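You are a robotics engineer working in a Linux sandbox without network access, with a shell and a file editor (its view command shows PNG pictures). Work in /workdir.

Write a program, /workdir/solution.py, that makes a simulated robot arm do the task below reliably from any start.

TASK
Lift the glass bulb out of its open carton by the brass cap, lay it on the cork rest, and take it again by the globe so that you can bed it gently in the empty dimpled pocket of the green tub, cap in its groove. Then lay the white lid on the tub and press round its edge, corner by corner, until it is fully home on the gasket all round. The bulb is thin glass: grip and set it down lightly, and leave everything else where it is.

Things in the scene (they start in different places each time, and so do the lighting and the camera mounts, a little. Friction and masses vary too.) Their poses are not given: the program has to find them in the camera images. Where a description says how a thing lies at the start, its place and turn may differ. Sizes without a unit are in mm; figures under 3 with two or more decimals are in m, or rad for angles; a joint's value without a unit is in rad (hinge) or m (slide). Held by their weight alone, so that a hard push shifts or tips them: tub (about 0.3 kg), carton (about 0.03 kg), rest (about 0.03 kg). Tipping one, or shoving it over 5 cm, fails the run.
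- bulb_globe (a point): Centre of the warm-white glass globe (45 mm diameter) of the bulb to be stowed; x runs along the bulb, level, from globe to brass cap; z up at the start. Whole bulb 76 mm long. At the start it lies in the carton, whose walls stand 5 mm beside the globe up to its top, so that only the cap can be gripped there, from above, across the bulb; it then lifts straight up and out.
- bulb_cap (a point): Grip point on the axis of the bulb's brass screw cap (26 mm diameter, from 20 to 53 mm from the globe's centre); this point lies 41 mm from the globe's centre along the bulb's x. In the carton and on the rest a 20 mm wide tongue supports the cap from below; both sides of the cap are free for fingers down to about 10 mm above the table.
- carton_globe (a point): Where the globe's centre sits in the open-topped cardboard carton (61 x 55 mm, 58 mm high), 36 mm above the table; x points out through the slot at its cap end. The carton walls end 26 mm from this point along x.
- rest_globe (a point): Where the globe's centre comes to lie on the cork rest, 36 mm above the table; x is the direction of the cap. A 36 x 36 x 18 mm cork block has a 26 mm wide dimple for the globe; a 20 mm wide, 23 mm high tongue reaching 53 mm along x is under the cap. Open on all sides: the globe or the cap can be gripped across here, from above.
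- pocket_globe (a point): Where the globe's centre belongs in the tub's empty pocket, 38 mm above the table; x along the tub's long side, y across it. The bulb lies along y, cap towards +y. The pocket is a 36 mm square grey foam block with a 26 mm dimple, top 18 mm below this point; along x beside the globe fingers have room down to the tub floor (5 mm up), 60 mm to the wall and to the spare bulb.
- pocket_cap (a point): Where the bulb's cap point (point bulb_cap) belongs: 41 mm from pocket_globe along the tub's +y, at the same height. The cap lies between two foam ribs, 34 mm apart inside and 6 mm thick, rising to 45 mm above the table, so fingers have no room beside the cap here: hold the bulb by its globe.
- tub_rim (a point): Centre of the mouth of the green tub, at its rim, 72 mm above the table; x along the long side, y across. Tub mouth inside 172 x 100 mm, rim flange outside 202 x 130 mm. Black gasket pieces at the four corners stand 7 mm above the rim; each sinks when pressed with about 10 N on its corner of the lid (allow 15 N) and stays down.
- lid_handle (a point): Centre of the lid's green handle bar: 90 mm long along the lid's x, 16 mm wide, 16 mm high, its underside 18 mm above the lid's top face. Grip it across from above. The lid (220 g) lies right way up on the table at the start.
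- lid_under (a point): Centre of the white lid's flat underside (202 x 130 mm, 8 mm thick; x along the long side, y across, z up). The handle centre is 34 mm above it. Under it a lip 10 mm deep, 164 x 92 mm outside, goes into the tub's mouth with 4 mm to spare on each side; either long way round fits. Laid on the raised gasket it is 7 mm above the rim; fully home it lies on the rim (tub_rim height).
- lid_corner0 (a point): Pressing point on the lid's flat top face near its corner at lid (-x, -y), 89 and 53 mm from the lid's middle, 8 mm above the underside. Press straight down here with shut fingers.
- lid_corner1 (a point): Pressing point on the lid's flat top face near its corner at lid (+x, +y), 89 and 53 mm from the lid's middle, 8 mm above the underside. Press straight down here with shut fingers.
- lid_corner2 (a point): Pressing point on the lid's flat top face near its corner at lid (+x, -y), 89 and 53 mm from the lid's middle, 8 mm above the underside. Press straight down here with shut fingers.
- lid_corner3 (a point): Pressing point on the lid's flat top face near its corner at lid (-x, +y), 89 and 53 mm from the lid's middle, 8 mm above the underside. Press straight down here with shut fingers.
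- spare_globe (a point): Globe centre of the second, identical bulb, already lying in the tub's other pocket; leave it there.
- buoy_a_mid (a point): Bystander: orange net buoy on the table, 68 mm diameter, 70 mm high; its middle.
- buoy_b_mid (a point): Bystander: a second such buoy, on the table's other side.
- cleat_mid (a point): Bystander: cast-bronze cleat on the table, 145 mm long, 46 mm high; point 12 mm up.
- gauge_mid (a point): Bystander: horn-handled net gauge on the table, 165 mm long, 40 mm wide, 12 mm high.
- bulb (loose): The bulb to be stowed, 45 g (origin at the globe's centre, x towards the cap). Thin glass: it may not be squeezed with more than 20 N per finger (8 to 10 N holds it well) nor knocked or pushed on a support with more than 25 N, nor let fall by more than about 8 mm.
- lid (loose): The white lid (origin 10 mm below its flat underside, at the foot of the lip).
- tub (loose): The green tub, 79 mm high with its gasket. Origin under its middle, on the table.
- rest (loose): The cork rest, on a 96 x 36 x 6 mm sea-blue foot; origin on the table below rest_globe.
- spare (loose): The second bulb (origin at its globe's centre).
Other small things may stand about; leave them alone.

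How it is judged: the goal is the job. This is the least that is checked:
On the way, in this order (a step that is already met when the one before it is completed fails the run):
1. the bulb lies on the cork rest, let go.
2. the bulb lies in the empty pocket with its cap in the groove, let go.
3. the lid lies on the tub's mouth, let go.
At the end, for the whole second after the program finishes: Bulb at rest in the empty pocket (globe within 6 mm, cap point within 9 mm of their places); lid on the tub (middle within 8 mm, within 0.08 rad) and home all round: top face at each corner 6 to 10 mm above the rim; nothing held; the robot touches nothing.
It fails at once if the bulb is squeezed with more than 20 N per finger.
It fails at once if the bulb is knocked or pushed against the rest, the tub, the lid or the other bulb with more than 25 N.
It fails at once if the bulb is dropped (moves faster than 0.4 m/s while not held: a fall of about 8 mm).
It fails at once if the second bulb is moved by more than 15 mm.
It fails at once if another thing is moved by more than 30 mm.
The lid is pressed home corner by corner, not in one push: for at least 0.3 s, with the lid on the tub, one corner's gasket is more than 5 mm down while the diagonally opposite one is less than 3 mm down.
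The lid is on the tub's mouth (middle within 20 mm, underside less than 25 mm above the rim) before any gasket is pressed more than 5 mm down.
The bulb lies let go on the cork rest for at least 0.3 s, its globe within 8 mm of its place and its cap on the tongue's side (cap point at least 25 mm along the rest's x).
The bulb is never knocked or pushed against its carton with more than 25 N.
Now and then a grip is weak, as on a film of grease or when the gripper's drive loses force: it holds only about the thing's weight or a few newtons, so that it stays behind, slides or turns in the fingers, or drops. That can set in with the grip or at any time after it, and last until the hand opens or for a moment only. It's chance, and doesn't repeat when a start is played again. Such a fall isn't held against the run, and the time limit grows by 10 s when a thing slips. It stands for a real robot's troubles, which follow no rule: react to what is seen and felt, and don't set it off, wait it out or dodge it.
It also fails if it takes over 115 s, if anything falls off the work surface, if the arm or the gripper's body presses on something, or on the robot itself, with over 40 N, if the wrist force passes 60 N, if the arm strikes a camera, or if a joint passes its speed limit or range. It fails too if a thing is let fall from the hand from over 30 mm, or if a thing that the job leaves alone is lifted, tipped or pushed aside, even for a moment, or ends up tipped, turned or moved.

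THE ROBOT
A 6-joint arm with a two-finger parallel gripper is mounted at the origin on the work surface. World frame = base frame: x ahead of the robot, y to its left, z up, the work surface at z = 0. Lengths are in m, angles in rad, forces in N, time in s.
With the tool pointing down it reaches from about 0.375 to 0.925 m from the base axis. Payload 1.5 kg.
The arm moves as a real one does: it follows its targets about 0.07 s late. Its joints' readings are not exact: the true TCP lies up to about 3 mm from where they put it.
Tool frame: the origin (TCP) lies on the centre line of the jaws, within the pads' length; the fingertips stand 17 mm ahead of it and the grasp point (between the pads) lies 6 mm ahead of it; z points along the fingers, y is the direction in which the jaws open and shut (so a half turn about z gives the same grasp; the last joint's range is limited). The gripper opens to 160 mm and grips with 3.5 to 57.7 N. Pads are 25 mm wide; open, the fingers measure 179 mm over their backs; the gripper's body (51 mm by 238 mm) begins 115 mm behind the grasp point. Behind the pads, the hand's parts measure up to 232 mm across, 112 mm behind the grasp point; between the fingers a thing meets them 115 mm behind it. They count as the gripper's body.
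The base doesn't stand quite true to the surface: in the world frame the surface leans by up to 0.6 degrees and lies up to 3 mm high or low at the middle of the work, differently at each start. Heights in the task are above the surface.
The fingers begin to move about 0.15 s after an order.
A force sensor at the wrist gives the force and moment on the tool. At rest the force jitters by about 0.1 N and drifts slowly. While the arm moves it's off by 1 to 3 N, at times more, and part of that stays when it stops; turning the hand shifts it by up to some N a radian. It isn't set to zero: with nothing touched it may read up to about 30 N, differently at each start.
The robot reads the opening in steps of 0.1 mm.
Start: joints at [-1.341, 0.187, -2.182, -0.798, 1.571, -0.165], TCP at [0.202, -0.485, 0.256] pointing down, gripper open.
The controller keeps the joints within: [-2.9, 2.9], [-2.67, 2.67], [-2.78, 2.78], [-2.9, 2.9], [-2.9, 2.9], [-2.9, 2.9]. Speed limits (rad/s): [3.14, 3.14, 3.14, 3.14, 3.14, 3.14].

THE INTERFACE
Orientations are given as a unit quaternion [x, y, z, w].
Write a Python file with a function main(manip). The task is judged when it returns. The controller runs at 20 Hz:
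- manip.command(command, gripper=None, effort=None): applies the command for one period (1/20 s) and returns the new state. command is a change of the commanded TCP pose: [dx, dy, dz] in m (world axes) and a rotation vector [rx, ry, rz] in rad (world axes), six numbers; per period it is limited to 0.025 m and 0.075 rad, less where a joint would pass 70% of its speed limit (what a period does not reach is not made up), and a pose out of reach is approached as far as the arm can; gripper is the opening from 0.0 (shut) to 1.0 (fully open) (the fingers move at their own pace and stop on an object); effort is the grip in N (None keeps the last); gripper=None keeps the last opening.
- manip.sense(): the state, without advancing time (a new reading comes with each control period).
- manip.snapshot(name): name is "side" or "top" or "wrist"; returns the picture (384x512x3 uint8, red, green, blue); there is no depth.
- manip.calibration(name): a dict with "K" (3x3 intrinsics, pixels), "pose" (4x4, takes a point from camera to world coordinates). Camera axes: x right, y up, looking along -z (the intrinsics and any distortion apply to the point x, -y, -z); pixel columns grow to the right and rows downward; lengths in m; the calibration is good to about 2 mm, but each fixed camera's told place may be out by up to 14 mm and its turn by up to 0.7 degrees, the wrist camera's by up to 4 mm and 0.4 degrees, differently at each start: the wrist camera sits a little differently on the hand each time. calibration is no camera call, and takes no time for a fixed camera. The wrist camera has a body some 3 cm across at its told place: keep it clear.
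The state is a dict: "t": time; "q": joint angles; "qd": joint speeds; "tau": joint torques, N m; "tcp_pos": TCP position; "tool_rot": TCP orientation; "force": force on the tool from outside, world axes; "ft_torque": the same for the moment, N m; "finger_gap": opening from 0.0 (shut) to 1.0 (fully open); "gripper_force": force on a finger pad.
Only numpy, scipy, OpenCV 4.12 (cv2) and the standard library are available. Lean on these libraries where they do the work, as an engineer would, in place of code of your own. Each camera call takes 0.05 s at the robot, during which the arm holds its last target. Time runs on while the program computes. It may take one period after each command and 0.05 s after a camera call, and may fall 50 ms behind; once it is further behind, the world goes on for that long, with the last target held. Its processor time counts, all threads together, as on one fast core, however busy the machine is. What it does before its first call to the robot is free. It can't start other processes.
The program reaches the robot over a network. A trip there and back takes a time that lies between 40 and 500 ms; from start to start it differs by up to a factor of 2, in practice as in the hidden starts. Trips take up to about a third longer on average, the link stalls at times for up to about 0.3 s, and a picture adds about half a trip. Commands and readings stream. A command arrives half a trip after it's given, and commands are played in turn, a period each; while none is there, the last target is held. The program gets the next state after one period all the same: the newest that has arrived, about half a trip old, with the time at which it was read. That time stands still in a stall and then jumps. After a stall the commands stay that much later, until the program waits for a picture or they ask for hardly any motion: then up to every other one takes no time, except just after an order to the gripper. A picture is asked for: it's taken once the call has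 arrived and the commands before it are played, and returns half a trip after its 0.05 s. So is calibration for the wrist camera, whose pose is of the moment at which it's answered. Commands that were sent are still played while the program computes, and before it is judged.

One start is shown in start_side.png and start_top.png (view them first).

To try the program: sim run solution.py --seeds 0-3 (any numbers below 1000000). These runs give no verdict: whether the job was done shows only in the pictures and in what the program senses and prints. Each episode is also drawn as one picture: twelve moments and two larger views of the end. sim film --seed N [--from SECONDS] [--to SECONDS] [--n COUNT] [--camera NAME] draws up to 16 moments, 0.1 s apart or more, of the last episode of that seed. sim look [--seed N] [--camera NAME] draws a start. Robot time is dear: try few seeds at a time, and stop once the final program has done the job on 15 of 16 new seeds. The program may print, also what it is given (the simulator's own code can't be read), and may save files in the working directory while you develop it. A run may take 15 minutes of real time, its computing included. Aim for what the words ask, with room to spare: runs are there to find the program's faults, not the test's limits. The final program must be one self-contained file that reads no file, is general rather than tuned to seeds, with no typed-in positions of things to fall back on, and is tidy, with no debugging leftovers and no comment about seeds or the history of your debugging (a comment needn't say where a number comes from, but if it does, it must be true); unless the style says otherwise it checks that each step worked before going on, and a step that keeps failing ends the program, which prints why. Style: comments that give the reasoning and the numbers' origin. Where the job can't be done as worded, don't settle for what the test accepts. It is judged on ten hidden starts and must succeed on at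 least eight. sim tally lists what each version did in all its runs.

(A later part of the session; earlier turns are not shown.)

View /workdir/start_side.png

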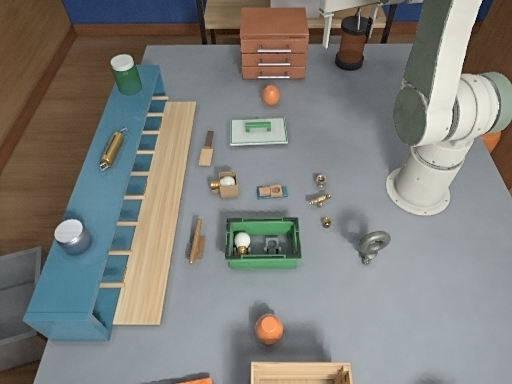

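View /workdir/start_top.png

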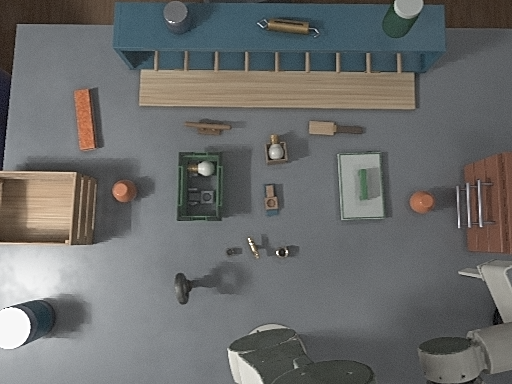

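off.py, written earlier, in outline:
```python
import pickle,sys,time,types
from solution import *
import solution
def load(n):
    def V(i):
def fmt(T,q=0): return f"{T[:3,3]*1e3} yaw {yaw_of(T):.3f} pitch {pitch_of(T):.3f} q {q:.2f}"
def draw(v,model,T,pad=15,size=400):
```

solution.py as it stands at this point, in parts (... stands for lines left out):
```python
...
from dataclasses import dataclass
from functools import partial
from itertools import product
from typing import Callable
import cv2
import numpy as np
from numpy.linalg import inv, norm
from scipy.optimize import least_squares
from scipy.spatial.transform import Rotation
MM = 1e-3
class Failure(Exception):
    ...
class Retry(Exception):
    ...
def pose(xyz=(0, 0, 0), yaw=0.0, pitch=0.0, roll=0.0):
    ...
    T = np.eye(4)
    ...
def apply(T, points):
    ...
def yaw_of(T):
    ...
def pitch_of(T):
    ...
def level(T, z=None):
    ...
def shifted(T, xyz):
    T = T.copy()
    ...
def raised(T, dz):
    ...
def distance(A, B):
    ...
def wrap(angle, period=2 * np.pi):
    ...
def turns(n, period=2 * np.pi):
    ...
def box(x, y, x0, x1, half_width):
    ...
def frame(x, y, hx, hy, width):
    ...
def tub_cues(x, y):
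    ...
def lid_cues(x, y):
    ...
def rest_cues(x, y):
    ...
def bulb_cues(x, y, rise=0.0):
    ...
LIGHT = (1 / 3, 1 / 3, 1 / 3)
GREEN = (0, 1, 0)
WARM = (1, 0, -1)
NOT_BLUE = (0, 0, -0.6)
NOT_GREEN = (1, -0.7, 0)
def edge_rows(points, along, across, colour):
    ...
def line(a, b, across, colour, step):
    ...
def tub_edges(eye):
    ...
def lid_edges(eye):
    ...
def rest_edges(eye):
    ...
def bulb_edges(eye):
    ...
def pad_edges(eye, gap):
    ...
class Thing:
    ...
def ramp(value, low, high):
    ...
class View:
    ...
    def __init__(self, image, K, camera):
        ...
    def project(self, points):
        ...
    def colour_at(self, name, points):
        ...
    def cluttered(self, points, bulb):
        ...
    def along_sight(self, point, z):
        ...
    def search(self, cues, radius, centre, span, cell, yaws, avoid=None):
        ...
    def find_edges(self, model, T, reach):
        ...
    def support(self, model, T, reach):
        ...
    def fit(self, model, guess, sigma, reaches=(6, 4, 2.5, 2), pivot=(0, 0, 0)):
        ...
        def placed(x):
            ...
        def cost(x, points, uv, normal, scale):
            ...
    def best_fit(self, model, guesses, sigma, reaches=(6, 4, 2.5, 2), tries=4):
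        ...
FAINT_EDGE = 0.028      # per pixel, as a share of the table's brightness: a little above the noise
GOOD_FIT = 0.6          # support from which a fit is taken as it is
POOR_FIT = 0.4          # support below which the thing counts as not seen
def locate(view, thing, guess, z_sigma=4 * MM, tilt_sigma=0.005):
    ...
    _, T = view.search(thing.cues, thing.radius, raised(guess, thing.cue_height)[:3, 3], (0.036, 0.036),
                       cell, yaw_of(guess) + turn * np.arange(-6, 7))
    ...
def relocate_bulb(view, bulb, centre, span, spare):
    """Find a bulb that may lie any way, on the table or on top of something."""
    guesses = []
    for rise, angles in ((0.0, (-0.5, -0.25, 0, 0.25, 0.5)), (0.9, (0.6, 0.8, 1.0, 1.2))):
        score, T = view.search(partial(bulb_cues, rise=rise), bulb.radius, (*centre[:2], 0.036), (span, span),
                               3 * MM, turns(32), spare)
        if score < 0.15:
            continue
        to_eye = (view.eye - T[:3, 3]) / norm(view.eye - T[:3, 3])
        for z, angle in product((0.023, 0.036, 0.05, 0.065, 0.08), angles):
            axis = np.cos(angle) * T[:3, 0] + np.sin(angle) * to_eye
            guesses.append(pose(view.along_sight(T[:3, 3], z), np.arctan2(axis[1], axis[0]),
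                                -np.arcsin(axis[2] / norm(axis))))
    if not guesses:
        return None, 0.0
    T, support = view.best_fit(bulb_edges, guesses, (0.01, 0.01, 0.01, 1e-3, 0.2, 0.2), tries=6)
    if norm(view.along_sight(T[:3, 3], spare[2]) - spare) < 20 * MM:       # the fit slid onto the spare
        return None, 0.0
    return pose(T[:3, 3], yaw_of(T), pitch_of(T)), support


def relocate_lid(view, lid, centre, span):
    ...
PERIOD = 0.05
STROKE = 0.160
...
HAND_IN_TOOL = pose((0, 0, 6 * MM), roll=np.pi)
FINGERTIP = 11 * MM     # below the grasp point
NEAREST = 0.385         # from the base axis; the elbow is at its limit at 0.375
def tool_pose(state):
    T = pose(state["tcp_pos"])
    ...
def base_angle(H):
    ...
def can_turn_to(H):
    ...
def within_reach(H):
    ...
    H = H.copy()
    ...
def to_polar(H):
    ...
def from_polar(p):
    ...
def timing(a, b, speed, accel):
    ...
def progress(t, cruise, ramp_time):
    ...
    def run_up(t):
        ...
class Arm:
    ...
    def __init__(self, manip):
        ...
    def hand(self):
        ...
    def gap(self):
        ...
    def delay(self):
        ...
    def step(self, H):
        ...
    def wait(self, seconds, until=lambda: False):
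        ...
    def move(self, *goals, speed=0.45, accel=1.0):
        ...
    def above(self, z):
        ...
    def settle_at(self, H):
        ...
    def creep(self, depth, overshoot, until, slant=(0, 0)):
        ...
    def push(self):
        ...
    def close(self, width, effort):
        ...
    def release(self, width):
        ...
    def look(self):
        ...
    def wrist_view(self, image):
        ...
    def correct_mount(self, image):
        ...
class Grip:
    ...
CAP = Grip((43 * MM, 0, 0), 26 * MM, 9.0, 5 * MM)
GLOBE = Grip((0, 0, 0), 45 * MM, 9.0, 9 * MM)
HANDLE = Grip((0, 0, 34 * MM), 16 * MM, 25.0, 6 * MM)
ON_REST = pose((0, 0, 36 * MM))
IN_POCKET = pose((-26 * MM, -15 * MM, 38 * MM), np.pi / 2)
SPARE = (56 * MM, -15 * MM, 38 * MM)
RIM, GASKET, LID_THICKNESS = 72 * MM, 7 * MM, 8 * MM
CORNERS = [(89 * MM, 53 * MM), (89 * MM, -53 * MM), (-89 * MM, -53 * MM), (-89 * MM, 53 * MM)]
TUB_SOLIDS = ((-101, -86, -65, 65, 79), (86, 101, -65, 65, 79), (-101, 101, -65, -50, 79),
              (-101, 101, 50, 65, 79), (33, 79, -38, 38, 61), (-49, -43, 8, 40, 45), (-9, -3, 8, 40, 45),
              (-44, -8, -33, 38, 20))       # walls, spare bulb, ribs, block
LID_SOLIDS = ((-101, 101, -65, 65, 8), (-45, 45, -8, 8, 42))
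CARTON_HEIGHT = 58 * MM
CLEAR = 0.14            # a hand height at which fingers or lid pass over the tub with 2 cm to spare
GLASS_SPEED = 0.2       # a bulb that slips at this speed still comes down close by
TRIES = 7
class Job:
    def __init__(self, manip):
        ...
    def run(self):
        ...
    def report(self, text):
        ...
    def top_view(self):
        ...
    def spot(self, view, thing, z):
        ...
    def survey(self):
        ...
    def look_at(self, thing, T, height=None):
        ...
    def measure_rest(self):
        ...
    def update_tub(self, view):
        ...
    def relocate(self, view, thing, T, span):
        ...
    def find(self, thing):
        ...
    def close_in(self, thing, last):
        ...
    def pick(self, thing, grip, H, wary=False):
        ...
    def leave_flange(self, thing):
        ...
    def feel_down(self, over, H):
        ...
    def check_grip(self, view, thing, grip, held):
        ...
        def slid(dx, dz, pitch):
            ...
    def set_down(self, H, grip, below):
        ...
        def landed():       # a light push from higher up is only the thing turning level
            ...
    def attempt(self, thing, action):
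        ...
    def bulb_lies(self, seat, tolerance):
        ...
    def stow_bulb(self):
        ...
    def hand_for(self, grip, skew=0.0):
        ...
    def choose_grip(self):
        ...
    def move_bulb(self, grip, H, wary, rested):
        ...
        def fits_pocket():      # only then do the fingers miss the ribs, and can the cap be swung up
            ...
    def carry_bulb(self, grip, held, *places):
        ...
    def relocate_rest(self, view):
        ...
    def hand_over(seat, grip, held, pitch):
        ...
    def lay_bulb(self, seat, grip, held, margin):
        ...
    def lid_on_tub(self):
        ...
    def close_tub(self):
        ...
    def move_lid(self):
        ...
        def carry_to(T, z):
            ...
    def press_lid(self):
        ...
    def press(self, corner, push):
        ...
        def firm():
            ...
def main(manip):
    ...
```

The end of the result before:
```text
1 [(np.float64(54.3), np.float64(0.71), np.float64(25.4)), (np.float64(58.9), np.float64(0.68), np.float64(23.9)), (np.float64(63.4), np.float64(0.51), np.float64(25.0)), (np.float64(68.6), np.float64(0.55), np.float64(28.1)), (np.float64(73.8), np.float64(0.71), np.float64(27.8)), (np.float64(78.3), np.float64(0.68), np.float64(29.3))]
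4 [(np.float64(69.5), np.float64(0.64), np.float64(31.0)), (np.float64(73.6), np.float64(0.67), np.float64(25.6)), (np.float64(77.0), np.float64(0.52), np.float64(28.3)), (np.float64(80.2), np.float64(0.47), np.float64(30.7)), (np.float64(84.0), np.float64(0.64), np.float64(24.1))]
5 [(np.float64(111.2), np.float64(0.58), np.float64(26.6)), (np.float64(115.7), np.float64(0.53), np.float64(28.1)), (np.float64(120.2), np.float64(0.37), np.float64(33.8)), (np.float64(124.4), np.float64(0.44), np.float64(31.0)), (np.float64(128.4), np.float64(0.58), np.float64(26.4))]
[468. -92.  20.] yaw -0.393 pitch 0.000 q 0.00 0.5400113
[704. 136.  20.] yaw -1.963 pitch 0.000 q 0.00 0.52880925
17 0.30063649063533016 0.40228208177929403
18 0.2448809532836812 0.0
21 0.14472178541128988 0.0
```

```bash
cd /workdir; python3 - <<'E'
s=open('solution.py').read()
a='''    if norm(view.along_sight(T[:3, 3], spare[2]) - spare) < 20 * MM:       # the fit slid onto the spare
        return None, 0.0
'''
assert a in s
s=s.replace(a,'''    # Edges alone can be fooled by clutter, or slide onto the spare.
    cap, globe = (apply(T, MM * np.array([list(product(xs, (-6, 0, 6), (0,)))])) for xs in ((34, 41, 48), (-14, -7, 0)))
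    if (view.colour_at("yellow", cap).mean() < view.colour_at("yellow", globe).mean() + 0.25
            or norm(view.along_sight(T[:3, 3], spare[2]) - spare) < 30 * MM):
        return None, 0.0
''')
open('solution.py','w').write(s)
E
cat > t11.py <<'E'
from off import *
rng=np.random.default_rng(1)
for n,idx,tub in((3,(7,8,12,13,14,17,18,24,25,29,30),None),(5,(7,8,16,17),None),(6,(10,11,17,18,21),None),(2,(7,10,14,15,19),None)):
  j,V,pics=load(n);j.top_error=np.zeros(3);c=pics[1][1];j.tub.pose=j.spot(View(pics[2][1],c['K'],c['pose']),j.tub,0)
  for i in idx:
    v=V(i);h=j.arm.hand;T,q=j.relocate(v,j.bulb,h,.2);f=[]
    for k in range(4):
        U,qq=j.relocate(v,j.bulb,shifted(h,(*rng.uniform(-.15,.15,2),0)),.06)
        if U is not None and (T is None or q<.45 or distance(U,T)>.01): f.append(round(float(qq),2))
    print(n,i,'none' if T is None else fmt(T,q),'false:',f)
E
python3 t11.py
```

```text
3 7 [ 654.9 -126.    18.1] yaw 0.264 pitch 0.221 q 0.80 false: [0.29, 0.44, 0.39]
3 8 [ 653.4 -125.1   20.5] yaw 0.297 pitch 0.231 q 0.87 false: [0.2, 0.47]
3 12 [735.1 -89.9  19.5] yaw 1.404 pitch 0.221 q 0.82 false: [0.3, 0.34]
3 13 [735.8 -89.9  19.2] yaw 1.413 pitch 0.219 q 0.90 false: [0.35, 0.36]
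3 14 [733.3 -89.8  20.8] yaw 1.425 pitch 0.207 q 0.89 false: [0.4, 0.26, 0.23, 0.3]
3 17 [ 699.2 -104.1   20.5] yaw 0.033 pitch 0.282 q 0.85 false: [0.38, 0.29, 0.37]
3 18 [ 697.  -104.6   21.4] yaw 0.075 pitch 0.207 q 0.83 false: [0.36, 0.35, 0.37, 0.2]
3 24 [594.7  62.1  25.8] yaw -3.019 pitch 0.253 q 0.84 false: [0.25, 0.35]
3 25 [593.2  62.   23.1] yaw -3.016 pitch 0.194 q 0.87 false: [0.37, 0.23]
3 29 [613.4  43.8  19.9] yaw -1.533 pitch -0.458 q 0.65 false: [0.25, 0.28, 0.35, 0.35]
3 30 [613.9  43.2  23.8] yaw -1.544 pitch -0.479 q 0.78 false: [0.54, 0.29, 0.0]
5 7 [563.5  10.6  16.9] yaw -0.037 pitch 0.087 q 0.80 false: []
5 8 [567.1  10.9  25.4] yaw -0.035 pitch 0.051 q 0.84 false: [0.23]
5 16 [401.8  63.6  29.9] yaw -2.124 pitch 0.273 q 0.90 false: [0.36, 0.36, 0.45]
5 17 [399.7  62.8  24.6] yaw -2.138 pitch 0.231 q 0.90 false: [0.19]
6 10 [619.2 237.6  24.7] yaw 3.085 pitch 0.243 q 0.86 false: []
6 11 [619.1 238.9  21.4] yaw 3.121 pitch 0.237 q 0.85 false: [0.19, 0.17]
6 17 [ 499.3 -173.4   12.1] yaw -0.463 pitch -1.312 q 0.40 false: [0.41]
6 18 none false: [0.22, 0.21, 0.17]
6 21 [529.2 -98.7  69.5] yaw -2.567 pitch -0.608 q 0.15 false: [0.29, 0.25, 0.32]
2 7 [402.   15.4  30.7] yaw 3.091 pitch 0.238 q 0.85 false: []
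2 10 [358.7 -39.1  27.9] yaw -1.331 pitch 0.235 q 0.82 false: []
2 14 [354.1  26.5  31.5] yaw 2.909 pitch 0.257 q 0.71 false: [0.13]
2 15 [352.2  27.3  28.2] yaw 2.951 pitch 0.367 q 0.65 false: [0.27, 0.27, 0.27]
2 19 [346.1  25.9  30. ] yaw -3.036 pitch 0.287 q 0.83 false: []
```

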